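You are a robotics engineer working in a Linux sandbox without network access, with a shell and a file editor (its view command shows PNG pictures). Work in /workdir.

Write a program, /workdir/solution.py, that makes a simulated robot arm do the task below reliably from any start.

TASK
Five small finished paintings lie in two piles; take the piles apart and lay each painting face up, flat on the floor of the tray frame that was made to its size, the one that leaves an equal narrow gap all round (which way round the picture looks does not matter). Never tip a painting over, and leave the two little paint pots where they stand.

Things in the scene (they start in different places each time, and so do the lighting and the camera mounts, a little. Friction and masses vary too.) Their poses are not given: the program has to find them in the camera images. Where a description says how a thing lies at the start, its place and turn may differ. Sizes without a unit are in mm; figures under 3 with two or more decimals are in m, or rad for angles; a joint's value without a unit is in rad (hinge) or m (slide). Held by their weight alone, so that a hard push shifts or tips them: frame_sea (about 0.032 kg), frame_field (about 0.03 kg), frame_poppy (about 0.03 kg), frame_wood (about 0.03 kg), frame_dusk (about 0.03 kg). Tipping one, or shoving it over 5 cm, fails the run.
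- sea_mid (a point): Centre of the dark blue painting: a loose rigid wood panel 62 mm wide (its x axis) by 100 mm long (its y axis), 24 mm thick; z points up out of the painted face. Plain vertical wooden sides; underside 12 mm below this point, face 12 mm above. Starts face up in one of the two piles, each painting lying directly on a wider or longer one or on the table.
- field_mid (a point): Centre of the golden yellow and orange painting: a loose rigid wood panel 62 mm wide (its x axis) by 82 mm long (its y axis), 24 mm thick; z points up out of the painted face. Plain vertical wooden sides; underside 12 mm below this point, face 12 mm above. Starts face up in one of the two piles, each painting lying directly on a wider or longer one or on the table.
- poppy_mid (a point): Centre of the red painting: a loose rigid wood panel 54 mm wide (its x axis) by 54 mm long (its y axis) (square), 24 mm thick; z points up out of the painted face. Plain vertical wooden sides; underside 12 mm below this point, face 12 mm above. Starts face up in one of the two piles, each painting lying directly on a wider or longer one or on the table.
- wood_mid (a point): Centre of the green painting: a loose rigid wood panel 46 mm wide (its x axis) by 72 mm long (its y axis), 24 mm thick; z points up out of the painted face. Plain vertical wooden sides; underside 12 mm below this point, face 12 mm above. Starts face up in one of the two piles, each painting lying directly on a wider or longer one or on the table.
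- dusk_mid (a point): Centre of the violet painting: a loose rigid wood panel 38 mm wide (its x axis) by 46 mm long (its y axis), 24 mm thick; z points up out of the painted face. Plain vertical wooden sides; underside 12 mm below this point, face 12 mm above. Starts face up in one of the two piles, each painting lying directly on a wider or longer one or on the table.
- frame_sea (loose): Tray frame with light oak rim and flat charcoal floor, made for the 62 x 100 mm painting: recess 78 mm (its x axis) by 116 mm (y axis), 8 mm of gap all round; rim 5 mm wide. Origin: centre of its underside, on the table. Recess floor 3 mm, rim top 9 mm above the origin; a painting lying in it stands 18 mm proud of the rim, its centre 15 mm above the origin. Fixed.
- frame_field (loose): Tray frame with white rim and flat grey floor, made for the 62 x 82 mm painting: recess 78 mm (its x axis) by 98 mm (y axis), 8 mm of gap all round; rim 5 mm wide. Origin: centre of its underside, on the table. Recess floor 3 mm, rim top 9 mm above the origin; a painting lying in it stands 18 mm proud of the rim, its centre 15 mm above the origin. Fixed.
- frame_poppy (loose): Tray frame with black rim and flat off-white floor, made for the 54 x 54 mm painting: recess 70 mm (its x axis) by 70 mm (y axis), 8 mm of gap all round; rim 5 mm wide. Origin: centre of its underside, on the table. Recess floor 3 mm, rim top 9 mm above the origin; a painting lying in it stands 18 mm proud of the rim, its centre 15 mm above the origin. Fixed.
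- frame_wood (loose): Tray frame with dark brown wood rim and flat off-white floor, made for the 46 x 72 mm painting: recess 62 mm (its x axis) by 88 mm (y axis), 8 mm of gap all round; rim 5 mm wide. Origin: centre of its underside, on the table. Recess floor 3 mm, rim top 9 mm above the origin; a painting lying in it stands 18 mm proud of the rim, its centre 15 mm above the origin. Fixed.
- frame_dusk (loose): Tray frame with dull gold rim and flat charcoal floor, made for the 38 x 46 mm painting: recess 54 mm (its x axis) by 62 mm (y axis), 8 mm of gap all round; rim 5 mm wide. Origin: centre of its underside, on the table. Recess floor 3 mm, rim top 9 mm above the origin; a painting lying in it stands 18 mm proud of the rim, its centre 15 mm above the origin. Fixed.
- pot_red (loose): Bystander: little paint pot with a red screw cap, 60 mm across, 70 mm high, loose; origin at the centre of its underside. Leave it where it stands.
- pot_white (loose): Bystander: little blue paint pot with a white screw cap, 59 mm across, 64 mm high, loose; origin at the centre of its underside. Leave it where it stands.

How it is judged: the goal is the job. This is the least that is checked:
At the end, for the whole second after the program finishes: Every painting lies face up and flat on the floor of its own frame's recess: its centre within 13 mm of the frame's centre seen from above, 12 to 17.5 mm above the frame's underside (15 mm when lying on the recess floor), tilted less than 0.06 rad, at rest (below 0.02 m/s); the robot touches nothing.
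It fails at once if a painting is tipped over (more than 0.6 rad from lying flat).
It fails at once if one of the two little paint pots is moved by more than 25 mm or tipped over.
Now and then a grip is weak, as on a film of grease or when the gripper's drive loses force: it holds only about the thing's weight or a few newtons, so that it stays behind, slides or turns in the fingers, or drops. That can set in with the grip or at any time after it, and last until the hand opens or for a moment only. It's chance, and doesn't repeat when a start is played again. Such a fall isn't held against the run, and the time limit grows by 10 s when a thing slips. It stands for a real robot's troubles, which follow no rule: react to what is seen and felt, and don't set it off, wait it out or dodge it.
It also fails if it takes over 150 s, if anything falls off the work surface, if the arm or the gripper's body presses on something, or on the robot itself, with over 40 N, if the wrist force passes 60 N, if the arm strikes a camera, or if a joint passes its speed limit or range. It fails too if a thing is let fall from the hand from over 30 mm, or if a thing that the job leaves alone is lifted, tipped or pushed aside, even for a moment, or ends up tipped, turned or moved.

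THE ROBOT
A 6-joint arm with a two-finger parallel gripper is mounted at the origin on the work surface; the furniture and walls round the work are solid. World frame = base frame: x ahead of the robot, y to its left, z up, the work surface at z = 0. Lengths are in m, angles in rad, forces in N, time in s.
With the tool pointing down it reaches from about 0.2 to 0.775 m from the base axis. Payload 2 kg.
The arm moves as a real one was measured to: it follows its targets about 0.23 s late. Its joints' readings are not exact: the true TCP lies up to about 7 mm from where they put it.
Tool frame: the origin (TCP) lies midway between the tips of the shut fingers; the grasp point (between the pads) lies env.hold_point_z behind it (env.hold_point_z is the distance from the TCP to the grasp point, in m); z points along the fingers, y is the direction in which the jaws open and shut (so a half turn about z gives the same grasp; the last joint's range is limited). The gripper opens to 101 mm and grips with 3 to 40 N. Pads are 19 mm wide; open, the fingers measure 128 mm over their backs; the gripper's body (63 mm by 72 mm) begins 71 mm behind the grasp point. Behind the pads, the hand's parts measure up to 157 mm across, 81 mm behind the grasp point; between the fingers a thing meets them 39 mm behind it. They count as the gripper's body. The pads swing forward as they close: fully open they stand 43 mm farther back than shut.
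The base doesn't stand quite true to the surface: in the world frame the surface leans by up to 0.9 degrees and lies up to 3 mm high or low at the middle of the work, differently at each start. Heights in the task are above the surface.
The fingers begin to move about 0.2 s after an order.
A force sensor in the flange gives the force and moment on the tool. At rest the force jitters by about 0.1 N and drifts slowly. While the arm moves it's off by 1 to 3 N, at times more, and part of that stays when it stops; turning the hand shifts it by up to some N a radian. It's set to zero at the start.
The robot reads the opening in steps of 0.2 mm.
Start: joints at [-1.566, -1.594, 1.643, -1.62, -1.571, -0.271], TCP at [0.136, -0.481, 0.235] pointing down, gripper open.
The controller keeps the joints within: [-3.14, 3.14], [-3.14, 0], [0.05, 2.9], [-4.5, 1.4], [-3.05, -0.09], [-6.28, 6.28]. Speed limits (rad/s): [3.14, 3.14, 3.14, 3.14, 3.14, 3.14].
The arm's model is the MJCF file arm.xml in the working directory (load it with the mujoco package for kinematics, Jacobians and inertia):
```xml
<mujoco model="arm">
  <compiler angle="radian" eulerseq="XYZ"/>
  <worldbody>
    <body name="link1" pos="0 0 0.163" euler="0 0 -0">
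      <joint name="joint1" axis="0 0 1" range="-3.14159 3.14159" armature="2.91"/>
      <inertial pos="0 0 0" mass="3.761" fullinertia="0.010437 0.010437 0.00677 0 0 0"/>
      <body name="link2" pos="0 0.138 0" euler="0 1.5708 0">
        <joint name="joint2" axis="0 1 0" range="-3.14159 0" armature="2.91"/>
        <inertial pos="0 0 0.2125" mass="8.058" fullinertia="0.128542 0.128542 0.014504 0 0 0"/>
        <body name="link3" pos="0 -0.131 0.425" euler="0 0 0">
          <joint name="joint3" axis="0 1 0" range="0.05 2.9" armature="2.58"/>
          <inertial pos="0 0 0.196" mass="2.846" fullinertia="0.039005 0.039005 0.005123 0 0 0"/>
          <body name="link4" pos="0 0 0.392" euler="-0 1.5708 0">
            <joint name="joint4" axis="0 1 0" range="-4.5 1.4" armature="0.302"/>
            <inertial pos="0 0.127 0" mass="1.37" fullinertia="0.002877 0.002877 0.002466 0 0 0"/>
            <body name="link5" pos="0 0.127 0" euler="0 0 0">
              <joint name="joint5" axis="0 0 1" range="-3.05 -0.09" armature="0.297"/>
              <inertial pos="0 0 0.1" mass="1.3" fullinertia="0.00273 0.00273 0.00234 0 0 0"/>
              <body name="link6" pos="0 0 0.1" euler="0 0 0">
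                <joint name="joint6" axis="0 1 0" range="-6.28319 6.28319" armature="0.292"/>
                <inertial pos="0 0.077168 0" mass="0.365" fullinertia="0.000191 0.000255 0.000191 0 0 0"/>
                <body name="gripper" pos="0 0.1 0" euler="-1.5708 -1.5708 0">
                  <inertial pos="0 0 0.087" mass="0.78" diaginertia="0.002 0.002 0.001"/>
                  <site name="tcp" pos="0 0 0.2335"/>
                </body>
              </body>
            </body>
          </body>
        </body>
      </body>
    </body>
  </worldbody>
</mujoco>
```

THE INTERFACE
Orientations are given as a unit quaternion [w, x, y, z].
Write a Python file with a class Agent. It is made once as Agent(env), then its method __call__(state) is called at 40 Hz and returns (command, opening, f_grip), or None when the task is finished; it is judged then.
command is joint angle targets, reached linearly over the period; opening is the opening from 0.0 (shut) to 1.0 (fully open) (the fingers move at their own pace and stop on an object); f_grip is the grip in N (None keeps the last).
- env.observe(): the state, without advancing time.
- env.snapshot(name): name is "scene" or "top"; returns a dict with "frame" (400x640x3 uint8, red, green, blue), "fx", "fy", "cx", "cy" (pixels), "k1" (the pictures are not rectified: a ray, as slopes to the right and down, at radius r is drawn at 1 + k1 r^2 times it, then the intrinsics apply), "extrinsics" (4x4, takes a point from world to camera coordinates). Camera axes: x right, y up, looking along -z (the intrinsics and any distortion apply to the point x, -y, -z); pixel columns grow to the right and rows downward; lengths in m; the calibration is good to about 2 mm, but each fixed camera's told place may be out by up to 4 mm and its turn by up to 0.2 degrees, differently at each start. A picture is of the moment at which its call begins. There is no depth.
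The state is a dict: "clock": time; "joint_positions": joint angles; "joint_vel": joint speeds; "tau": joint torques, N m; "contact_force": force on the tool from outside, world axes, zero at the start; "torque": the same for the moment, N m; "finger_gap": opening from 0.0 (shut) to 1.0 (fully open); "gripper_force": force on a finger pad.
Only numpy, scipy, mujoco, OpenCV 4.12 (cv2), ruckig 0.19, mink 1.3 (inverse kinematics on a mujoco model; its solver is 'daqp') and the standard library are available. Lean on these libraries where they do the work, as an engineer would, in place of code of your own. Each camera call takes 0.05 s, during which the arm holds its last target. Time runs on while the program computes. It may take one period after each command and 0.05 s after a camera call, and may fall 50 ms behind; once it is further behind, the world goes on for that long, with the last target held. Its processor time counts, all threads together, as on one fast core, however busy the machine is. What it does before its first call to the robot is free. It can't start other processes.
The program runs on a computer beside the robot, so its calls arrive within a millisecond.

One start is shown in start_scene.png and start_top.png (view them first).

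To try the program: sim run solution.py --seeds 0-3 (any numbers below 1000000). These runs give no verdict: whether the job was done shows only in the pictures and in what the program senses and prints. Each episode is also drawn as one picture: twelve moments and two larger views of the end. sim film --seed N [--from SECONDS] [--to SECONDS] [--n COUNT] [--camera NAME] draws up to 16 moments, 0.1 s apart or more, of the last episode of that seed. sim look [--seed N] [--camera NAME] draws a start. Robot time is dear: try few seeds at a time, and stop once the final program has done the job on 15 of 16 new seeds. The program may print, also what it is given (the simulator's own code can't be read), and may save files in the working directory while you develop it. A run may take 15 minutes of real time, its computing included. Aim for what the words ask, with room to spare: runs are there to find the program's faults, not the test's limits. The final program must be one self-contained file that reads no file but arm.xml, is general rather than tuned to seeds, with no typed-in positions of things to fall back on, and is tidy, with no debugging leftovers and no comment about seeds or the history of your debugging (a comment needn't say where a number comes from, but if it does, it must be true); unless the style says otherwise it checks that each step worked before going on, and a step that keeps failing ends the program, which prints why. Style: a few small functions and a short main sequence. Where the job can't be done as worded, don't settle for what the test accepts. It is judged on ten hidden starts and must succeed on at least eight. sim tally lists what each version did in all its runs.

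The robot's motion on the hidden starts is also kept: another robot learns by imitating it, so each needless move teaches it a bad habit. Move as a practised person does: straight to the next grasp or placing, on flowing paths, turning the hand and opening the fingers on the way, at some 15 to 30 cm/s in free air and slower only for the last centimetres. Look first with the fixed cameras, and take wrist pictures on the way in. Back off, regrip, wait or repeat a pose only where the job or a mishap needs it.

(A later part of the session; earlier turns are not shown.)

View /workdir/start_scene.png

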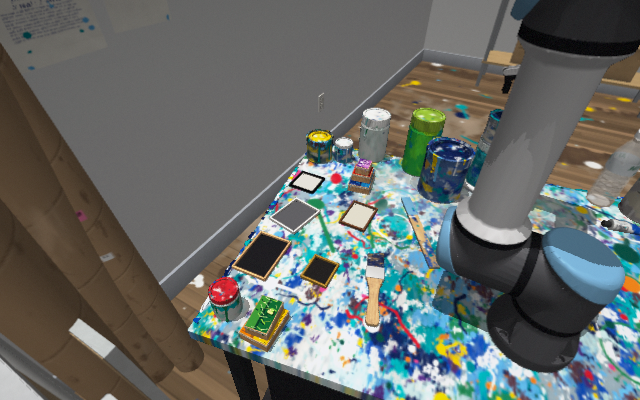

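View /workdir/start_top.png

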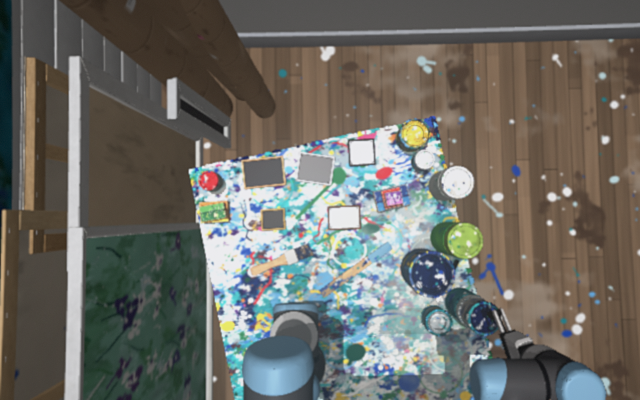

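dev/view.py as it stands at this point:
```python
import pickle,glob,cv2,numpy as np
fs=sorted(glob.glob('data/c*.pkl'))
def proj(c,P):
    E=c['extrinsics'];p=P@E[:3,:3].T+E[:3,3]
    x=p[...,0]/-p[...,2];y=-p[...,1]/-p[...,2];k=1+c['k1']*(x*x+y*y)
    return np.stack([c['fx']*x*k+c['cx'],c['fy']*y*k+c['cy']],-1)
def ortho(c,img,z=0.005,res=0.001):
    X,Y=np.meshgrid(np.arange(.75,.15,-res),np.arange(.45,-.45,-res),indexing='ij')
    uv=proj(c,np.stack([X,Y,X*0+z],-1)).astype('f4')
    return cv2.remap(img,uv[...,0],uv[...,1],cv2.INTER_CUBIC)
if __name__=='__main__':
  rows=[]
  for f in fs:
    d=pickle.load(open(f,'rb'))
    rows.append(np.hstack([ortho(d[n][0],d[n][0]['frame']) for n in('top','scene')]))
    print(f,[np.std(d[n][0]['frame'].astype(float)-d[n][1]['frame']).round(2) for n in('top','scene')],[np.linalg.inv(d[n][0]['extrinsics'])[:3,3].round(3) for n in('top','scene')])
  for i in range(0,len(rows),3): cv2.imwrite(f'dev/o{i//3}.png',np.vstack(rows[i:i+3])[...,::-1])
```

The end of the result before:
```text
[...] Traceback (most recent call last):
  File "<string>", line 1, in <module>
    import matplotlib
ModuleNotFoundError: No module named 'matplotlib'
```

```bash
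cd /workdir; cat > dev/a.py <<'E'
import sys; sys.path.insert(0,'dev')
from view import *
np.set_printoptions(precision=2,suppress=True,linewidth=200)
L,P=pickle.load(open('logs/probe.pkl','rb'))
for i,(st,c,a,op,q) in enumerate(L):
    t=st['clock']
    if (t<5.3 and i%6==0) or 6.2<t<7.6 or 8.3<t<8.8 or (t>16.5 and i%2):print('%.3f'%t,c*1e3,a*1e3,st['contact_force'],op,'%.3f %.1f'%(st['finger_gap'],st['gripper_force']))
r=[]
for st,p in P[1:]:
    c=p['scene'];u,v=proj(c,np.array([.29,.24,.06])).astype(int)
    im=cv2.copyMakeBorder(c['frame'],0,100,0,0,0)
    r.append(cv2.resize(im[v-130:v+70,u-70:u+70],None,fx=2.7,fy=2.7,interpolation=cv2.INTER_CUBIC))
cv2.imwrite('dev/z.png',np.hstack(r)[...,::-1])
E
python dev/a.py
```

View /workdir/dev/z.png

View /workdir/pics/film_13_0.png

```text
0.000 [ 136.16 -481.09  234.98] [ 136.16 -481.09  234.98] [0. 0. 0.] 1.0 1.000 0.0
0.250 [ 137.33 -479.62  234.98] [ 136.2  -481.07  234.99] [-0.12 -0.26 -0.01] 1.0 1.000 0.0
0.400 [ 142.89 -472.64  234.98] [ 136.85 -480.21  234.95] [-0.43 -0.49  0.41] 1.0 1.000 0.0
0.550 [ 154.85 -457.63  234.98] [ 140.33 -475.83  234.88] [-0.8  -0.35 -0.98] 1.0 1.000 0.0
0.700 [ 173.8  -433.85  234.99] [ 148.93 -465.22  234.95] [-1.48 -0.58 -0.37] 1.0 1.000 0.0
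0.850 [ 199.14 -402.06  234.99] [ 164.03 -446.74  235.05] [ 0.12 -1.61  0.04] 1.0 1.000 0.0
1.000 [ 229.39 -364.1   234.99] [ 185.78 -420.2   235.16] [-0.4  -0.29 -1.09] 1.0 1.000 0.0
1.150 [ 262.46 -322.6   234.99] [ 213.24 -386.7   235.26] [ 0.72 -0.58 -0.32] 1.0 1.000 0.0
1.300 [ 295.95 -280.58  234.99] [ 244.6  -348.27  235.25] [-1.2  -0.46 -0.45] 1.0 1.000 0.0
1.450 [ 327.39 -241.12  235.  ] [ 277.5  -307.55  235.18] [ 0.48 -1.73 -0.63] 1.0 1.000 0.0
1.600 [ 354.56 -207.02  235.  ] [ 309.52 -267.42  235.15] [ 1.27  1.15 -0.32] 1.0 1.000 0.0
1.750 [ 375.75 -180.43  235.  ] [ 338.38 -230.65  235.03] [ 1.13  0.89 -1.18] 1.0 1.000 0.0
1.900 [ 390.05 -162.49  235.  ] [ 362.3  -199.73  235.06] [ 2.21 -0.81 -0.23] 1.0 1.000 0.0
2.050 [ 397.59 -153.02  235.  ] [ 380.12 -176.41  235.05] [ 3.05 -0.36 -0.2 ] 1.0 1.000 0.0
2.200 [ 399.9  -150.12  235.  ] [ 391.48 -161.37  235.02] [ 0.68 -0.1  -0.18] 1.0 1.000 0.0
2.350 [ 399.97 -149.9   234.94] [ 397.16 -153.81  235.05] [ 2.05 -0.91 -1.01] 0 1.000 0.0
2.500 [ 399.3  -147.53  233.64] [ 399.16 -151.    234.95] [ 1.6  -0.91 -0.72] 0 1.000 0.0
2.650 [ 397.07 -139.62  229.28] [ 399.38 -148.85  234.18] [ 2.44 -1.   -0.35] 0 0.895 0.0
2.800 [ 392.75 -124.3   220.83] [ 398.11 -143.47  231.33] [ 2.38 -1.29 -0.63] 0 0.712 0.0
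2.950 [ 386.17 -100.97  207.97] [ 395.08 -132.16  225.17] [ 2.34 -0.93  0.85] 0 0.469 0.0
3.100 [377.45 -70.06 190.93] [ 390.06 -113.48  214.98] [ 2.67 -0.23  0.4 ] 0 0.257 0.0
3.250 [366.97 -32.88 170.43] [383.01 -87.16 200.63] [ 2.1  -1.48  0.58] 0 0.068 0.0
3.400 [355.24   8.68 147.52] [374.15 -53.94 182.46] [ 0.83 -1.52  0.7 ] 0 -0.000 0.0
3.550 [342.94  52.31 123.47] [363.84 -15.35 161.25] [ 2.12 -1.83 -1.28] 0 -0.000 0.0
3.700 [330.75  95.52  99.65] [352.56  26.55 138.12] [ 1.97 -1.44  0.25] 0 -0.000 0.0
3.850 [319.37 135.87  77.41] [340.81  69.39 114.37] [ 2.62 -1.18  0.39] 0 -0.000 0.0
4.000 [309.42 171.14  57.96] [329.17 110.76  91.47] [ 0.64  0.52 -0.74] 0 -0.000 0.0
4.150 [301.39 199.63  42.26] [318.23 148.43  70.66] [ 1.93 -0.87 -0.76] 0 -0.000 0.0
4.300 [295.56 220.29  30.86] [308.6  180.51  52.95] [ 2.29 -0.77 -0.58] 0 -0.000 0.0
4.450 [291.97 233.02  23.85] [300.9  205.63  39.11] [ 2.27 -0.05 -1.25] 0 -0.000 0.0
4.600 [290.34 238.8   20.66] [295.33 223.11  29.36] [ 2.01  0.04 -0.33] 0 -0.000 0.0
4.750 [290. 240.  20.] [292.06 233.37  23.65] [ 1.57 -1.36 -0.26] 0 -0.000 0.0
4.900 [290. 240.  20.] [290.61 237.93  21.13] [ 1.85 -0.56 -0.51] 0 -0.000 0.0
5.050 [290. 240.  20.] [290.16 239.41  20.31] [ 1.49 -0.78 -0.33] 0 -0.000 0.0
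5.200 [290.  240.   19.7] [290.04 239.84  20.08] [ 1.22 -1.09 -0.41] 0 -0.000 0.0
6.225 [290.  240.    7.4] [290.   240.    10.31] [ 1.78 -1.08 -0.49] 0 -0.000 0.0
6.250 [290.  240.    7.1] [290.   240.    10.02] [ 1.67 -0.6  -0.32] 0 -0.000 0.0
6.275 [290.  240.    6.8] [290.01 240.     9.72] [ 1.78 -0.39 -0.38] 0 -0.000 0.0
6.300 [290.  240.    6.5] [290.   240.     9.42] [ 1.6  -0.49 -0.3 ] 0 -0.000 0.0
6.325 [290.  240.    6.2] [290.01 240.     9.12] [ 1.64 -0.45  0.13] 0 -0.000 0.0
6.350 [290.  240.    5.9] [290.01 240.     8.82] [ 1.98 -0.13  0.15] 0 -0.000 0.0
6.375 [290.  240.    5.6] [290.   240.     8.52] [ 2.46 -0.19 -0.36] 0 -0.000 0.0
6.400 [290.   240.     8.24] [290.03 240.     8.24] [ 0.23 -1.86 10.09] 0 0.000 5.4
6.425 [290.   240.     8.24] [290.19 240.01   8.13] [-7.93 -5.21 26.98] 0 0.000 13.6
6.450 [290.   240.     8.24] [290.28 240.02   8.07] [-12.5   -7.17  39.27] 0 0.002 19.7
6.475 [290.   240.     8.24] [290.32 240.02   8.05] [-14.51  -7.7   42.98] 0 0.002 21.3
6.500 [290.   240.     8.24] [290.33 240.02   8.09] [-12.82  -7.25  37.44] 0 0.002 18.7
6.525 [290.   240.     8.24] [290.29 240.03   8.12] [-11.12  -6.69  31.75] 0 0.002 16.0
6.550 [290.   240.     8.24] [290.25 240.03   8.15] [-9.28 -5.92 27.07] 0 0.002 13.5
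6.575 [290.   240.     8.24] [290.2  240.01   8.17] [-7.81 -5.09 22.7 ] 0 0.002 11.4
6.600 [290.   240.     8.24] [290.17 240.01   8.19] [-6.4  -4.6  19.47] 0 0.002 9.7
6.625 [290.   240.     8.24] [290.14 240.01   8.2 ] [-5.51 -3.83 16.5 ] 0 0.000 8.2
6.650 [290.   240.     8.24] [290.13 240.01   8.22] [-4.21 -3.39 13.71] 0 0.000 6.9
6.675 [290.   240.     8.24] [290.11 240.     8.24] [-3.41 -2.78 11.97] 0 0.000 5.9
6.700 [290.   240.     8.24] [290.1  240.01   8.25] [-2.54 -2.37 10.18] 0 0.000 5.1
6.725 [290.   240.     8.24] [290.08 240.     8.26] [-1.8  -2.21  8.87] 0 0.000 4.4
6.750 [290.   240.     8.24] [290.07 240.01   8.27] [-1.44 -1.72  8.  ] 0 0.000 3.9
6.775 [290.   240.     8.24] [290.08 240.     8.28] [-0.86 -1.63  6.48] 0 0.000 3.2
6.800 [290.   240.     8.24] [290.09 240.01   8.29] [-0.51 -1.26  5.78] 0 -0.000 2.8
6.825 [290.   240.     8.24] [290.09 240.01   8.3 ] [-0.12 -1.11  5.15] 0 -0.000 2.6
6.850 [290.   240.     8.24] [290.1  240.01   8.31] [ 0.19 -1.12  4.62] 0 -0.000 2.3
6.875 [290.   240.     8.24] [290.09 240.01   8.31] [-0.02 -1.11  4.14] 0 -0.000 2.1
6.900 [290.   240.     8.24] [290.08 240.01   8.31] [-0.05 -1.12  4.29] 0.38 -0.000 2.0
7.025 [290.   240.     8.24] [290.07 240.01   8.32] [ 0.55 -0.71  3.1 ] 0.38 -0.000 1.7
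7.050 [290.   240.     8.24] [290.07 240.01   8.32] [ 0.54 -0.87  3.28] 0.38 -0.000 1.6
7.075 [290.   240.     8.24] [290.08 240.01   8.33] [ 0.54 -0.7   3.11] 0.38 -0.000 1.6
7.100 [290.   240.     8.24] [290.07 240.01   8.32] [ 0.48 -0.48  3.1 ] 0.38 -0.000 1.6
7.125 [290.   240.     8.24] [290.06 240.01   8.32] [ 0.44 -0.93  3.01] 0.38 -0.000 1.6
7.150 [290.   240.     8.24] [290.08 240.01   8.33] [ 0.36 -0.76  2.81] 0.38 -0.000 1.6
7.175 [290.   240.     8.24] [290.07 240.01   8.33] [ 0.41 -0.47  2.79] 0.38 -0.000 1.5
7.200 [290.   240.     8.24] [290.06 240.01   8.32] [ 0.57 -0.48  2.86] 0.38 -0.000 1.5
7.225 [290.   240.     8.24] [289.97 240.02   8.28] [-1.1  -0.16  2.3 ] 0.38 0.020 1.2
7.250 [290.   240.     8.24] [289.92 240.03   8.25] [ 1.48 -0.28 -0.55] 0.38 0.049 0.0
7.275 [290.   240.     8.24] [289.97 240.02   8.25] [ 1.9  -0.17 -0.43] 0.38 0.081 0.0
7.300 [290.   240.     8.24] [289.99 240.01   8.25] [ 1.85 -0.3  -0.26] 0.38 0.112 0.0
7.325 [290.   240.     8.24] [290.   240.01   8.25] [ 1.96 -0.28 -0.14] 0.38 0.145 0.0
7.350 [290.   240.     8.24] [290.   240.01   8.24] [ 1.95 -0.1  -0.01] 0.38 0.175 0.0
7.375 [290.   240.     8.24] [290.   240.     8.24] [ 2.16 -0.34 -0.28] 0.38 0.208 0.0
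7.400 [290.   240.     8.24] [289.99 240.     8.24] [ 1.8  -0.5  -0.13] 0.38 0.238 0.0
7.425 [290.   240.     8.24] [290.   240.     8.24] [ 1.72 -0.37 -0.45] 0.38 0.271 0.0
7.450 [290.   240.     8.24] [290.01 240.01   8.25] [ 1.97 -0.51 -0.07] 0.38 0.301 0.0
7.475 [290.   240.     8.24] [290.   240.     8.24] [ 1.89 -0.37 -0.35] 0.38 0.334 0.0
7.500 [290.   240.     8.24] [290.   240.01   8.24] [ 1.87 -0.63 -0.12] 0.38 0.364 0.0
7.525 [290.   240.     8.24] [290.   240.     8.24] [ 1.87 -0.4  -0.35] 0.38 0.377 0.0
7.550 [290.   240.     8.24] [290.01 240.     8.24] [ 1.78 -0.33 -0.1 ] 0.38 0.380 0.0
7.575 [290.   240.     8.24] [290.   240.     8.24] [ 1.88 -0.29 -0.29] 0.38 0.380 0.0
8.325 [290.   240.     1.64] [290.   240.     4.51] [ 1.45 -1.41  0.74] 0.38 0.380 0.0
8.350 [290.   240.     1.34] [290.   240.     4.23] [ 1.24 -1.2   0.79] 0.38 0.380 0.0
8.375 [290.   240.     1.04] [290.01 240.     3.93] [ 1.47 -1.03 -0.08] 0.38 0.380 0.0
8.400 [290.   240.     3.65] [290.03 240.     3.65] [-1.02 -1.91  9.79] 0.38 0.380 4.8
8.425 [290.   240.     3.65] [290.19 240.02   3.53] [-6.84 -4.33 22.  ] 0.38 0.380 10.8
8.450 [290.   240.     3.65] [290.31 240.03   3.43] [-11.34  -5.75  32.16] 0.38 0.380 15.9
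8.475 [290.   240.     3.65] [290.4  240.03   3.42] [-13.5   -6.96  36.24] 0.38 0.380 18.0
8.500 [290.   240.     3.65] [290.39 240.04   3.44] [-12.55  -6.41  33.12] 0.38 0.380 16.5
8.525 [290.   240.     3.65] [290.35 240.04   3.48] [-11.36  -5.95  28.77] 0.38 0.380 14.4
8.550 [290.   240.     3.65] [290.3  240.04   3.52] [-9.61 -5.21 24.55] 0.38 0.380 12.3
8.575 [290.   240.     3.65] [290.25 240.02   3.55] [-8.03 -4.82 20.87] 0.38 0.380 10.4
8.600 [290.   240.     3.65] [290.2  240.02   3.57] [-6.71 -4.33 17.93] 0.38 0.380 8.9
8.625 [290.   240.     3.65] [290.18 240.02   3.6 ] [-5.58 -4.05 15.21] 0.38 0.380 7.7
8.650 [290.   240.     3.65] [290.14 240.01   3.62] [-4.6  -3.65 13.04] 0.38 0.380 6.6
8.675 [290.   240.     3.65] [290.13 240.01   3.64] [-3.92 -3.1  11.25] 0.38 0.380 5.7
8.700 [290.   240.     3.65] [290.11 240.01   3.66] [-3.1  -2.68  9.96] 0.38 0.380 5.0
8.725 [290.   240.     3.65] [290.1  240.01   3.68] [-2.45 -2.42  8.79] 0.38 0.380 4.4
8.750 [290.   240.     3.65] [290.08 240.01   3.68] [-2.13 -2.18  7.63] 0.38 0.380 3.9
8.775 [290.   240.     3.65] [290.08 240.01   3.7 ] [-1.24 -2.09  6.91] 0.38 0.380 3.5
16.525 [290.   240.    54.06] [290.55 240.19  17.78] [ 1.49 -0.02 -0.25] 0.9 0.900 0.0
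16.575 [290.   240.    57.59] [290.68 240.24  25.79] [ 1.33 -0.92 -0.6 ] 0.9 0.900 0.0
16.625 [290.   240.    59.42] [290.76 240.26  33.38] [ 1.27 -0.07 -0.92] 0.9 0.900 0.0
16.675 [290.   240.    59.98] [290.77 240.27  40.16] [ 1.49 -0.16  0.46] 0.9 0.900 0.0
16.725 [290. 240.  60.] [290.73 240.26  45.83] [ 1.89  0.35 -0.4 ] 0 0.900 0.0
16.775 [290. 240.  60.] [290.62 240.22  50.22] [ 1.64 -0.57 -0.15] 0 0.900 0.0
16.825 [290. 240.  60.] [290.51 240.18  53.43] [ 2.39 -0.1   0.44] 0 0.900 0.0
16.875 [290. 240.  60.] [290.39 240.14  55.66] [ 2.38 -0.81  0.28] 0 0.900 0.0
16.925 [290. 240.  60.] [290.27 240.1   57.14] [ 2.43 -1.08 -0.67] 0 0.900 0.0
16.975 [290. 240.  60.] [290.2  240.07  58.15] [ 1.37 -0.98 -0.59] 0 0.853 0.0
17.025 [290. 240.  60.] [290.13 240.05  58.79] [ 1.56 -0.8   0.05] 0 0.795 0.0
17.075 [290. 240.  60.] [290.09 240.03  59.22] [ 1.95 -0.18 -0.09] 0 0.729 0.0
17.125 [290. 240.  60.] [290.06 240.02  59.49] [ 1.83 -0.48 -0.17] 0 0.661 0.0
17.175 [290. 240.  60.] [290.03 240.02  59.67] [ 1.76 -0.33 -0.49] 0 0.598 0.0
17.225 [290. 240.  60.] [290.02 240.    59.79] [ 1.79 -0.65 -0.6 ] 0 0.535 0.0
17.275 [290. 240.  60.] [290.03 240.01  59.86] [ 1.88 -0.44 -0.73] 0 0.472 0.0
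17.325 [290. 240.  60.] [290.01 240.01  59.91] [ 1.67 -0.6  -0.96] 0 0.409 0.0
17.375 [290. 240.  60.] [290.01 240.    59.94] [ 1.86 -0.78 -0.72] 0 0.346 0.0
17.425 [290. 240.  60.] [290.   240.    59.96] [ 1.71 -0.79 -0.69] 0 0.283 0.0
17.475 [290. 240.  60.] [290.01 240.01  59.98] [ 1.65 -0.54 -0.7 ] 0 0.220 0.0
17.525 [290. 240.  60.] [290.01 240.    59.99] [ 1.55 -0.79 -0.57] 0 0.157 0.0
17.575 [290. 240.  60.] [289.99 240.    59.99] [ 1.44 -0.99 -0.71] 0 0.094 0.0
17.625 [290. 240.  60.] [290.   240.    59.99] [ 1.64 -1.   -0.79] 0 0.031 0.0
17.675 [290. 240.  60.] [289.99 240.    59.99] [ 1.61 -1.03 -0.79] 0 0.002 0.0
17.725 [290. 240.  60.] [290. 240.  60.] [ 1.39 -0.75 -0.88] 0 0.000 0.0
17.775 [290. 240.  60.] [290. 240.  60.] [ 1.79 -0.82 -0.67] 0 -0.000 0.0
17.825 [290. 240.  60.] [289.99 240.    60.  ] [ 1.78 -1.01 -0.74] 0 -0.000 0.0
17.875 [290. 240.  60.] [290. 240.  60.] [ 1.57 -0.92 -0.84] 0 -0.000 0.0
17.925 [290. 240.  60.] [290. 240.  60.] [ 1.53 -0.8  -0.76] 0 -0.000 0.0
17.975 [290. 240.  60.] [290. 240.  60.] [ 1.49 -0.71 -0.59] 0 -0.000 0.0
18.025 [290. 240.  60.] [290.   240.01  60.  ] [ 1.8  -0.81 -0.45] 0 -0.000 0.0
18.075 [290. 240.  60.] [290. 240.  60.] [ 1.71 -0.89 -0.61] 0 -0.000 0.0
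18.125 [290. 240.  60.] [290. 240.  60.] [ 1.61 -0.75 -0.65] 0 -0.000 0.0
18.175 [290. 240.  60.] [290.01 240.01  60.01] [ 1.83 -0.79 -0.81] 0 -0.000 0.0
```

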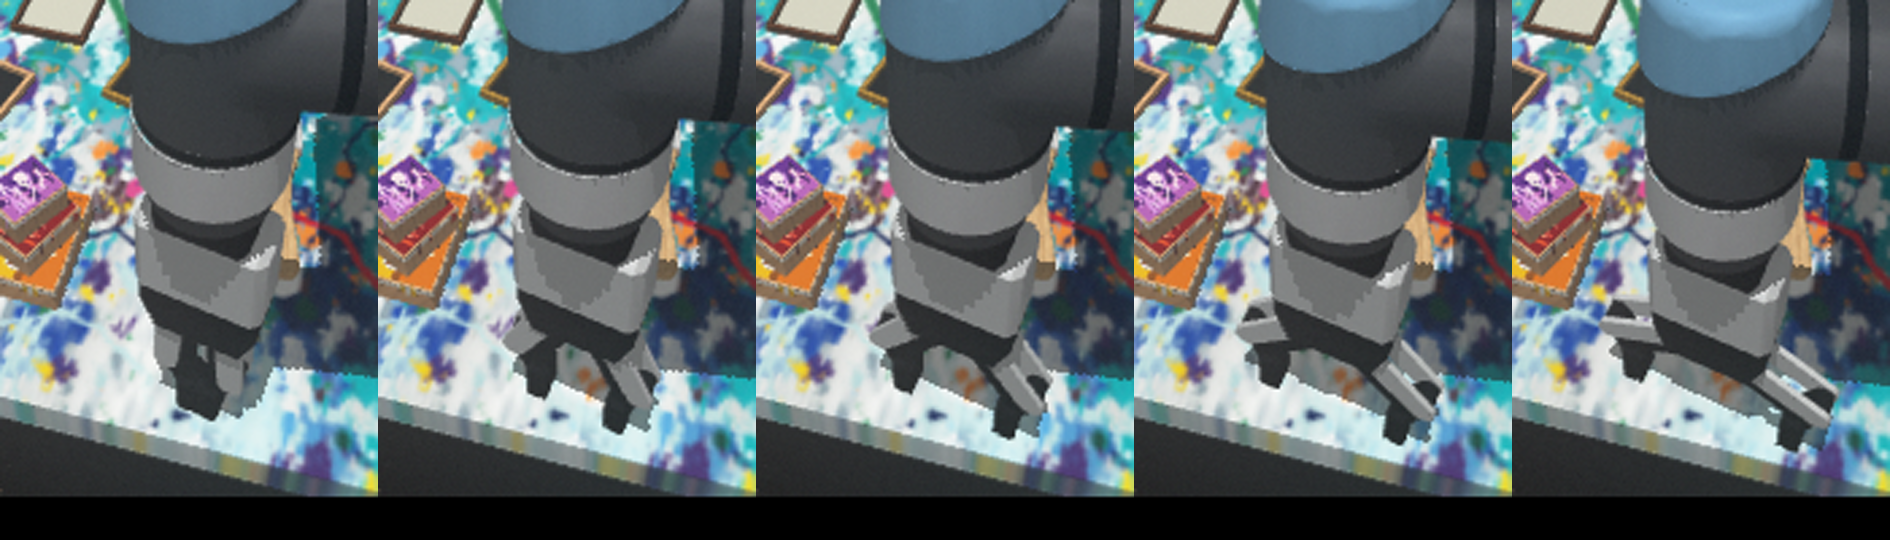

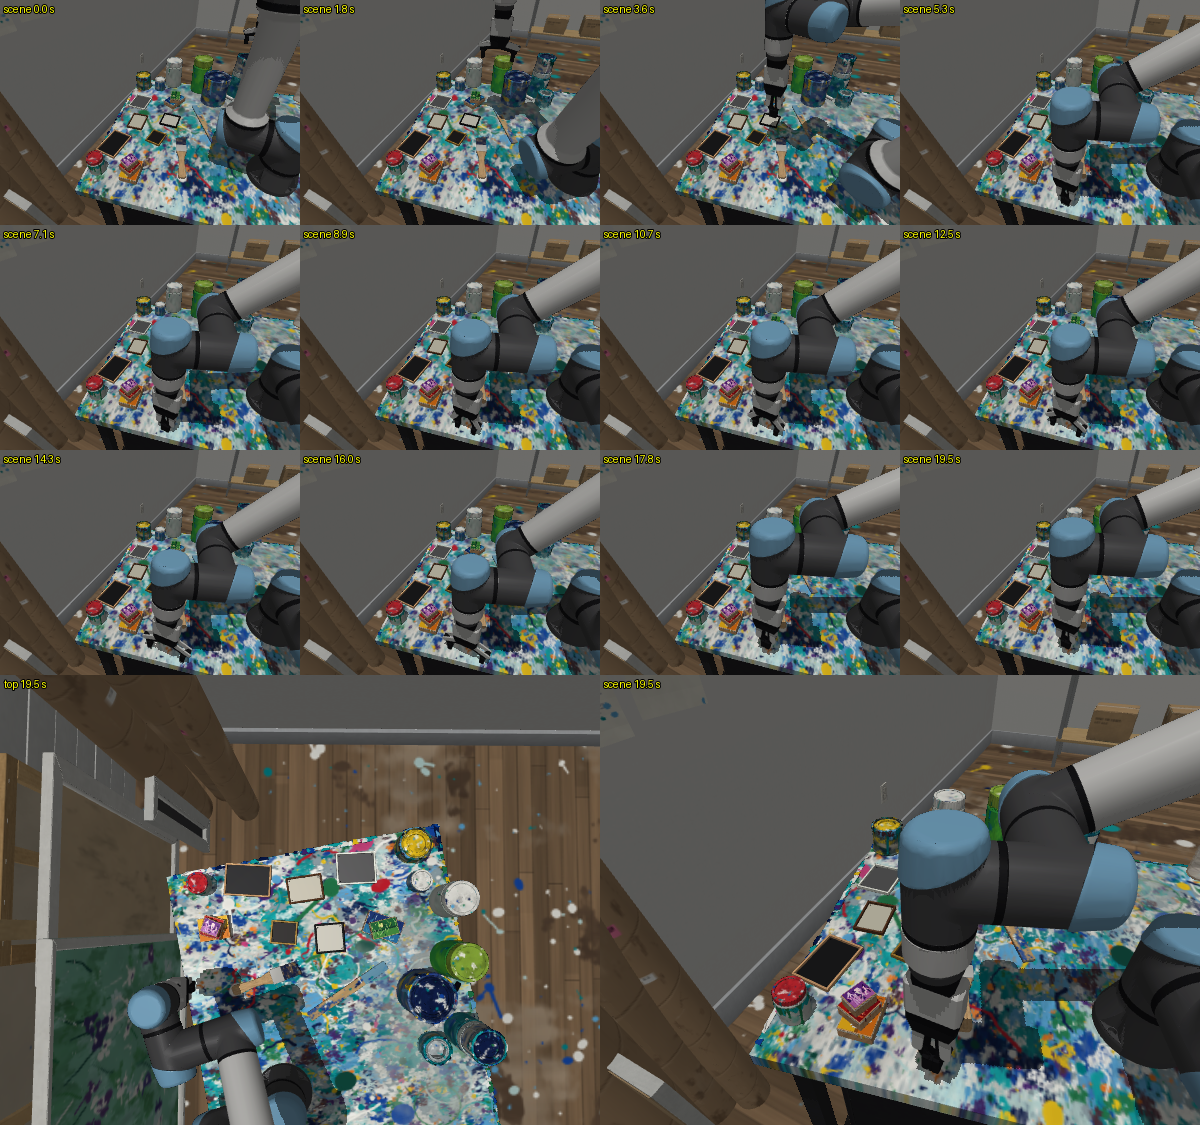

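```bash
cd /workdir; cat > dev/id.py <<'E'
import pickle,numpy as np
from scipy import signal,optimize
L,P=pickle.load(open('logs/probe.pkl','rb'))
L=[l for l in L if l[0]['clock']>16 ]+[]
L0=[l for l in pickle.load(open('logs/probe.pkl','rb'))[0] if .1<l[0]['clock']<6]
for LL,js in((L0,range(6)),(L,(1,2,3))):
 t=np.array([l[0]['clock'] for l in LL]);T=np.arange(t[0],t[-1],.002)
 for j in js:
  u=np.array([l[4][j] for l in LL]);y=np.array([l[0]['joint_positions'][j] for l in LL])
  def f(p):
    x=np.interp(T-p[0],t,u)-y[0]
    for tau in p[1:]:
        a=np.exp(-.002/abs(tau));x=signal.lfilter([1-a],[1,-a],x)
    return np.interp(t,T,x)+y[0]-y
  r=optimize.least_squares(f,[.06,.12,.04]);print(j,r.x.round(3),np.abs(r.fun).max())
E
python dev/id.py
cat > solution.py <<'E'
"""Take two piles of paintings apart and lay each painting in its own tray frame.

All poses are (x, y, z, yaw) in the table's frame: the robot's frame, tilted and
raised so that the work surface is z = 0. A painting's z is that of its underside.
"""
import itertools
from collections import deque

import cv2
import mink
import mujoco
import numpy as np
import ruckig
from scipy.optimize import least_squares, minimize
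from scipy.spatial.transform import Rotation

cv2.setNumThreads(1)

# Things. Paintings are listed smallest first: none lies on a smaller one.
SIZE = {"dusk": (0.038, 0.046), "poppy": (0.054, 0.054), "wood": (0.046, 0.072),
        "field": (0.062, 0.082), "sea": (0.062, 0.100)}
HUE = {"dusk": (288, 26), "poppy": (0, 17), "wood": (105, 32), "field": (42, 22),
       "sea": (215, 17), "side": (31, 14)}                     # centre, half width (degrees)
RIM_IS_LIGHTER = {"dusk": True, "poppy": False, "wood": False, "field": True, "sea": True}
POT_HEIGHT = {"red pot": 0.070, "white pot": 0.064}
POT_RADIUS = 0.030
THICK, GAP, RIM, FLOOR = 0.024, 0.008, 0.005, 0.003

# Plan views cover the arm's reach in front of the robot.
CELL = 0.002
PLAN = np.stack(np.meshgrid(np.arange(0.15, 0.75, CELL), np.arange(-0.45, 0.45, CELL),
                            indexing="ij"), -1).astype(np.float32)


class Failure(Exception):
    """A step that cannot be made to work."""


# ---------------------------------------------------------------- geometry

def axes(yaw):
    """Rows: the x and y axes of a thing turned by yaw."""
    return np.array([[np.cos(yaw), np.sin(yaw)], [-np.sin(yaw), np.cos(yaw)]])


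def placed(points, poses):
    """Local points (n, 3) at each of the poses (m, 4), as an (m, n, 3) array."""
    x, y, z, yaw = np.atleast_2d(poses).astype(np.float32).T[:, :, None]
    u, v, w = points.astype(np.float32).T
    cos, sin = np.cos(yaw), np.sin(yaw)
    return np.stack([x + cos * u - sin * v, y + sin * u + cos * v, z + w], -1)


def grid(xs, ys, zs):
    return np.array(list(itertools.product(xs, ys, zs)))


def spread(length, step):
    """Centres of equal pieces, about a step long, of a length centred on zero."""
    n = max(round(length / step), 1)
    return ((np.arange(n) + 0.5) / n - 0.5) * length


def box(width, length, bottom, top):
    return grid((-width / 2, width / 2), (-length / 2, length / 2), (bottom, top))


def edges(width, length, z, step, shorter=0.0):
    """Points along the +x, -x, +y and -y edges of a rectangle, one array for each."""
    xs, ys = spread(width - shorter, step), spread(length - shorter, step)
    return ([grid([s * width / 2], ys, z) for s in (1, -1)]
            + [grid(xs, [s * length / 2], z) for s in (1, -1)])


def ring(radius, zs, n=24):
    angles = np.linspace(0, 2 * np.pi, n, endpoint=False)
    return np.array([(radius * np.cos(a), radius * np.sin(a), z) for a in angles for z in zs])


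# ---------------------------------------------------------------- cameras

def ramp(x, low, high):
    return np.clip((x - low) / (high - low), 0, 1)


class View:
    """One picture, with maps that say how well each pixel fits each material."""

    def __init__(self, shot, extrinsics, oblique):
        self.shot, self.oblique = shot, oblique
        self.image = shot["frame"].astype(np.float32)
        self.extrinsics = extrinsics.astype(np.float32)
        self.origin = np.linalg.inv(extrinsics)[:3, 3]
        self.hsv = cv2.split(cv2.cvtColor(self.image, cv2.COLOR_RGB2HSV))
        self.clear = np.ones(self.image.shape[:2], np.float32)

    def project(self, points):
        s = self.shot
        p = points.astype(np.float32) @ self.extrinsics[:3, :3].T + self.extrinsics[:3, 3]
        x, y = -p[..., 0] / p[..., 2], p[..., 1] / p[..., 2]
        scale = 1 + float(s["k1"]) * (x * x + y * y)
        return (float(s["fx"]) * x * scale + float(s["cx"]),
                float(s["fy"]) * y * scale + float(s["cy"]))

    def sample(self, image, points):
        return cv2.remap(image, *self.project(points), cv2.INTER_LINEAR)

    def plan(self, image, z):
        """The image as seen from straight above, were everything at height z."""
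        return self.sample(image, np.dstack([PLAN, np.full(PLAN.shape[:2], z, np.float32)]))

    def hide(self, points, pose):
        """Stop counting the pixels behind a convex body."""
        outline = cv2.convexHull(np.stack(self.project(placed(points, pose)[0]), -1))
        cv2.fillConvexPoly(self.clear, np.int32(outline * 16), 0, shift=4)

    def evidence(self, material):
        """+1 where the colour is the material's, -1 where it is not, 0 where hidden."""
        hue, sat, value = self.hsv
        if material == "white":
            fit = ramp(sat, 0.16, 0.08) * ramp(value / np.percentile(value[::8, ::8], 98), 0.7, 0.85)
        else:
            centre, half = HUE[material]
            off = np.abs(hue - centre)
            fit = ramp(np.minimum(off, 360 - off), half + 4, half - 4) * ramp(sat, 0.1, 0.25)
            if material == "side":
                fit *= ramp(sat, 0.72, 0.6)
            elif material == "field" and self.oblique:
                fit *= ramp(sat, 0.52, 0.64)
            elif material == "sea":
                fit *= ramp(sat, 0.25, 0.45)
        return (2 * fit - 1) * self.clear


def table_matches(top, scene, avoid):
    """Where patches of the table's paint splashes lie in the two plan views."""
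    plans = [cv2.GaussianBlur(v.plan(v.image, 0.0), (0, 0), blur) for v, blur in ((top, 0.5), (scene, 1.1))]
    a, b = [p - cv2.blur(p, (15, 15)) for p in plans]
    half, slack, pairs = 10, 9, []
    for i, j in itertools.product(*[range(20, n - 20, 16) for n in PLAN.shape[:2]]):
        if any(np.linalg.norm(PLAN[i, j] - pose[:2]) < 0.075 for pose in avoid):
            continue
        r = half + slack
        match = cv2.matchTemplate(b[i - r:i + r + 1, j - r:j + r + 1],
                                  a[i - half:i + half + 1, j - half:j + half + 1], cv2.TM_CCORR_NORMED)
        _, best, _, (col, row) = cv2.minMaxLoc(match)
        if best > 0.85 and 0 < row < 2 * slack and 0 < col < 2 * slack:
            before, after = match[[row - 1, row], [col, col - 1]], match[[row + 1, row], [col, col + 1]]
            shift = np.array([row, col]) - slack + (before - after) / (2 * (before + after - 2 * best))
            pairs.append([PLAN[i, j], PLAN[i, j] + shift * CELL])
    if len(pairs) < 20:
        raise Failure("the two cameras' pictures of the table do not match")
    return np.pad(np.array(pairs), ((0, 0), (0, 0), (0, 1))).transpose(1, 0, 2)


def rigid(rotvec, shift, about):
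    """4x4 transform: a turn about a point, then a shift."""
    T = np.eye(4)
    T[:3, :3] = Rotation.from_rotvec(rotvec).as_matrix()
    T[:3, 3] = about + shift - T[:3, :3] @ about
    return T


def calibrate(views, avoid):
    """Likeliest camera errors and table lean that make both views of the table agree.

    Returns the table-to-robot transform and each camera's table-to-camera transform.
    """
    seen = table_matches(*views, avoid)
    middle = np.append(PLAN.mean((0, 1)), 0)
    sigma = np.array(2 * ([0.0017] * 3 + [0.002] * 3) + [0.007, 0.007, 0.0018])

    def transforms(x):
        p = x * sigma
        table = rigid([p[12], p[13], 0], [0, 0, p[14]], middle)
        return table, [np.linalg.inv(table) @ rigid(p[k:k + 3], p[k + 3:k + 6], v.origin)
                       for k, v in zip((0, 6), views)]

    def residuals(x):
        hits = []
        for T, view, points in zip(transforms(x)[1], views, seen):
            origin, rays = T[:3, :3] @ view.origin + T[:3, 3], (points - view.origin) @ T[:3, :3].T
            hits.append((origin - rays * origin[2] / rays[:, 2:])[:, :2])
        miss = (hits[0] - hits[1]) / 0.001
        return np.append(miss / (1 + 2 * (miss ** 2).sum(1, keepdims=True)) ** 0.25, x)

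    table, fixes = transforms(least_squares(residuals, np.zeros(15), xtol=1e-3, ftol=1e-4).x)
    return table, [v.shot["extrinsics"] @ np.linalg.inv(T) for v, T in zip(views, fixes)]


# ---------------------------------------------------------------- finding things

def peaks(plan, width, count):
    """Places of the highest separate peaks of a plan view, smoothed over a width."""
    smooth = cv2.blur(plan, (round(width / CELL),) * 2)
    found = []
    for _ in range(count):
        col, row = cv2.minMaxLoc(smooth)[3]
        found.append(PLAN[row, col])
        cv2.circle(smooth, (col, row), round(width / CELL), -1e9, -1)
    return found


def best_of(score, starts, reach, step, turns):
    """The best pose on a coarse grid round each of the starts."""
    shifts = np.arange(-reach, reach + step / 2, step)
    moves = np.insert(grid(shifts, shifts, turns), 2, 0, axis=1)
    scores = np.array([score(start + moves) for start in starts])
    i, j = np.unravel_index(scores.argmax(), scores.shape)
    return starts[i] + moves[j]


def polish(score, pose, moves):
    """Climb to the best pose along the given moves; returns it and its score."""
    moves = np.atleast_2d(moves)
    simplex = np.vstack([np.zeros(len(moves)), np.eye(len(moves))])
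    fit = minimize(lambda x: -score(pose + x @ moves)[0], simplex[0], method="Nelder-Mead",
                   options={"initial_simplex": simplex, "xatol": 0.06, "fatol": 1, "maxfev": 150})
    return pose + fit.x @ moves, -fit.fun


NUDGE = np.diag([0.003, 0.003, 0.003, 0.08])


def painting_score(name, views, step):
    """Function of poses: how well face colour, its border and wooden sides fit (-1 to 1)."""
    width, length = SIZE[name]
    face = grid(spread(width - 0.003, step), spread(length - 0.003, step), [THICK])
    border = np.vstack([e for out in spread(0.005, step) + 0.001
                        for e in edges(width + 2 * out, length + 2 * out, [THICK], step)])
    sides = edges(width, length, spread(THICK, step) + THICK / 2, step)
    ends = np.cumsum([0] + [len(side) for side in sides])
    colour = [view.evidence(name) for view in views]
    scene, timber = views[-1], views[-1].evidence("side")
    flat, sides = np.vstack([face, border]), np.vstack(sides)
    weights = np.r_[np.full(len(face), 0.7 / len(face)), np.full(len(border), -0.3 / len(border))]

    def score(poses):
        poses = np.atleast_2d(poses)
        points = placed(flat, poses)
        top = np.mean([view.sample(e, points) @ weights for view, e in zip(views, colour)], 0)
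        to_camera = scene.origin[:2] - poses[:, :2]
        angle = np.arctan2(to_camera[:, 1], to_camera[:, 0]) - poses[:, 3]
        facing = np.maximum(np.stack([np.cos(angle), -np.cos(angle), np.sin(angle), -np.sin(angle)], 1), 0)
        wooden = np.add.reduceat(scene.sample(timber, placed(sides, poses)), ends[:-1], axis=1)
        return 0.65 * top + 0.35 * (wooden * facing).sum(1) / (facing @ np.diff(ends))

    return score


def find_paintings(views):
    """Poses of all paintings. Upper ones are found first and hide part of the lower ones."""
    found = {}
    for name, (width, length) in SIZE.items():
        colour = [view.evidence(name) for view in views]
        starts = [pose - [0, 0, THICK, 0] for pose in found.values() if pose[2] > THICK / 2]
        for z in THICK * np.arange(3):
            both = np.minimum(*[view.plan(e, z + THICK) for view, e in zip(views, colour)])
            starts += [np.array([*xy, z, 0]) for xy in peaks(both, 0.7 * width, 2)]
        rough = best_of(painting_score(name, views, 0.009), starts, 0.015, 0.006, np.arange(0, np.pi, np.pi / 12))
        found[name], fit = polish(painting_score(name, views, 0.0025), rough, NUDGE)
        LOG.append((name, fit))
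        for view in views:
            view.hide(box(width, length, 0, THICK), found[name])
    return found


def find_pots(views):
    """Poses of the pots: a cap of the right colour in both views, on a body that is neither."""
    found = {}
    cap = np.vstack([ring(r, [0.0]) for r in (0.01, 0.018, 0.025)])
    for (name, height), material in zip(POT_HEIGHT.items(), ("poppy", "white")):
        colour = [view.evidence(material) for view in views]

        def score(poses):
            return np.mean([view.sample(e, placed(cap, poses)).mean(1)
                            - view.sample(e, placed(ring(POT_RADIUS + 0.006, [0.0]), poses)).mean(1)
                            for view, e in zip(views, colour)], 0) / 2

        both = np.minimum(*[view.plan(e, height) for view, e in zip(views, colour)])
        starts = [np.array([*xy, height, 0]) for xy in peaks(both - cv2.blur(both, (45, 45)), 0.04, 12)]
        found[name] = best_of(score, starts, 0.012, 0.003, [0])
        LOG.append((name, score(found[name])[0]))
    return found


def frame_score(name, top, step):
    """Function of poses: the step in brightness from floor to rim, on all four sides."""
    width, length = np.array(SIZE[name]) + 2 * GAP
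    rim = edges(width + RIM, length + RIM, [0.007], step, shorter=3 * RIM)
    floor = edges(width - 0.008, length - 0.008, [0.005], step, shorter=3 * RIM - 0.013)
    ends = np.cumsum([0] + [len(side) for side in rim])
    rim, floor = np.vstack(rim), np.vstack(floor)
    light = top.image[..., :2].mean(2) / 255 * (1 if RIM_IS_LIGHTER[name] else -1)

    def score(poses):
        inner = top.sample(light, placed(floor, poses))
        rise = top.sample(light, placed(rim, poses)) - inner
        sides = np.add.reduceat(rise, ends[:-1], axis=1) / np.diff(ends)
        return (sides.mean(1) + sides.min(1)) / 2 - inner.std(1)

    return score


def find_frames(top):
    """Poses of the empty frames, looked for round the plainest patches of the picture."""
    plan = top.plan(top.image, FLOOR)
    busy = cv2.morphologyEx(plan, cv2.MORPH_GRADIENT, np.ones((3, 3))).max(2)
    plain = np.uint8((busy < 12) & (np.ptp(plan, axis=2) < 30))
    _, _, stats, centres = cv2.connectedComponentsWithStats(cv2.erode(plain, np.ones((3, 3))), connectivity=4)
    starts = [np.array([*PLAN[0, 0] + CELL * centre[::-1], 0, 0])
              for centre, area in zip(centres[1:], stats[1:, cv2.CC_STAT_AREA]) if 100 < area < 3000]
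    found = {}
    for name in SIZE:
        rough = best_of(frame_score(name, top, 0.015), starts, 0.008, 0.004, np.arange(0, np.pi, np.pi / 30))
        found[name], fit = polish(frame_score(name, top, 0.003), rough, NUDGE[[0, 1, 3]] / 2)
        LOG.append((name, fit, len(starts)))
    return found

LOG = []
E
cat > dev/off.py <<'E'
import sys,time,pickle,glob; sys.path.insert(0,'.')
from solution import *
import solution as S
np.set_printoptions(precision=1,suppress=True,linewidth=200)
def draw(views,P,F,pots,Z=5):
    out=[]
    for v in views:
        im=cv2.resize(v.shot['frame'],None,fx=Z,fy=Z,interpolation=cv2.INTER_CUBIC)
        def pl(pts,pose,col,closed=True):
            uv=(np.stack(v.project(placed(pts,pose)[0]),-1)+.5)*Z-.5
            cv2.polylines(im,[np.int32(uv*16)],closed,col,1,cv2.LINE_AA,4)
        for n,p in P.items():
            b=box(*SIZE[n],0,THICK);pl(b[[1,3,7,5]],p,(0,0,0))
            if v.oblique: pl(b[[0,2,6]],p,(255,0,255),False)
        for n,p in F.items(): pl(box(*(np.array(SIZE[n])+.021),0,.009)[[1,3,7,5]],p,(255,0,0))
        for n,p in pots.items(): pl(ring(.03,[0]),p,(0,255,0))
        out.append(im)
    return out
if __name__=='__main__':
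  rows=[];rows2=[]
  for f in sorted(glob.glob('data/c*.pkl')):
    d=pickle.load(open(f,'rb'));S.LOG.clear();t=[time.process_time()]
    shots=[d['top'][0],d['scene'][0]]
    vs=[View(s,s['extrinsics'],k) for k,s in enumerate(shots)]
    F=find_frames(vs[0]);t.append(time.process_time())
    T,E=calibrate(vs,F.values());t.append(time.process_time())
    vs=[View(s,e,k) for k,(s,e) in enumerate(zip(shots,E))]
    F={n:polish(frame_score(n,vs[0],.003),p,NUDGE[[0,1,3]]/2)[0] for n,p in F.items()}
    P=find_paintings(vs);t.append(time.process_time())
    pots=find_pots(vs);t.append(time.process_time())
    print(np.diff(t)*1e3,' '.join('%.2f'%l[1] for l in S.LOG),S.LOG[0][2],np.array([p[2] for p in P.values()])*1e3,np.array([p[:2] for p in pots.values()]).ravel()*1e3)
    ims=draw(vs,P,F,pots);r=[]
    for sgn in(1,-1):
      c=np.mean([p[:2] for p in P.values() if p[1]*sgn>0],0)
      for v,im in zip(vs,ims):
        u,w=[int(a[0]*5) for a in v.project(np.array([[*c,.035]]))];h=180 if v.oblique and sgn>0 else 120
        r.append(cv2.resize(im[w-h:w+h,u-h:u+h],(240,240),interpolation=cv2.INTER_AREA))
    rows.append(np.hstack(r))
    u,w=[int(a[0]*5) for a in vs[0].project(np.array([[.52,-.06,0]]))]
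    rows2.append(cv2.resize(ims[0][w-300:w+300,u-650:u+650],None,fx=.5,fy=.5,interpolation=cv2.INTER_AREA))
  rows,rows2=rows[-12:],rows2[-12:]
  cv2.imwrite('dev/z.png',np.hstack([np.vstack(rows[:6]),np.vstack(rows[6:])])[...,::-1])
  cv2.imwrite('dev/r.png',np.hstack([np.vstack(rows2[i::3]) for i in range(3)])[...,::-1])
E
OMP_NUM_THREADS=1 OPENBLAS_NUM_THREADS=1 python dev/off.py
```

View /workdir/dev/z.png

View /workdir/dev/r.png

```text
0 [0.071 0.115 0.059] 6.961075836864339e-05
1 [0.072 0.115 0.059] 0.00015883134268523946
2 [0.068 0.113 0.065] 0.00015909073287390108
3 [0.063 0.112 0.071] 9.934031418890044e-05
4 [0.145 0.193 0.123] 7.702419105348746e-05
5 [0.065 0.115 0.066] 3.427188703336581e-05
1 [0.073 0.111 0.062] 0.0010186849422164634
2 [0.073 0.116 0.057] 0.0005736074411419878
3 [0.067 0.116 0.064] 0.0012588029367748277
[150.4 232.5 304.1  30.4] 0.32 0.43 0.39 0.40 0.41 0.54 0.79 0.42 0.45 0.43 0.94 0.82 15 [48.6 24.2 24.4 -0.6  1. ] [ 547.  236.  580. -355.]
[158.8 245.3 289.8  29. ] 0.28 0.45 0.39 0.39 0.36 0.59 0.38 0.25 0.19 0.07 0.91 0.85 19 [48.1 23.8  3.5 44.8 28.3] [ 549.  230.  565. -359.]
numpy/_core/fromnumeric.py:3860: RuntimeWarning: Mean of empty slice.
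  return _methods._mean(a, axis=axis, dtype=dtype,
numpy/_core/_methods.py:144: RuntimeWarning: invalid value encountered in scalar divide
  ret = ret.dtype.type(ret / rcount)
Traceback (most recent call last):
  File "/workdir/dev/off.py", line 36, in <module>
    u,w=[int(a[0]*5) for a in v.project(np.array([[*c,.035]]))];h=180 if v.oblique and sgn>0 else 120
                                                  ^^^^^^^^^
TypeError: Value after * must be an iterable, not numpy.float64
```

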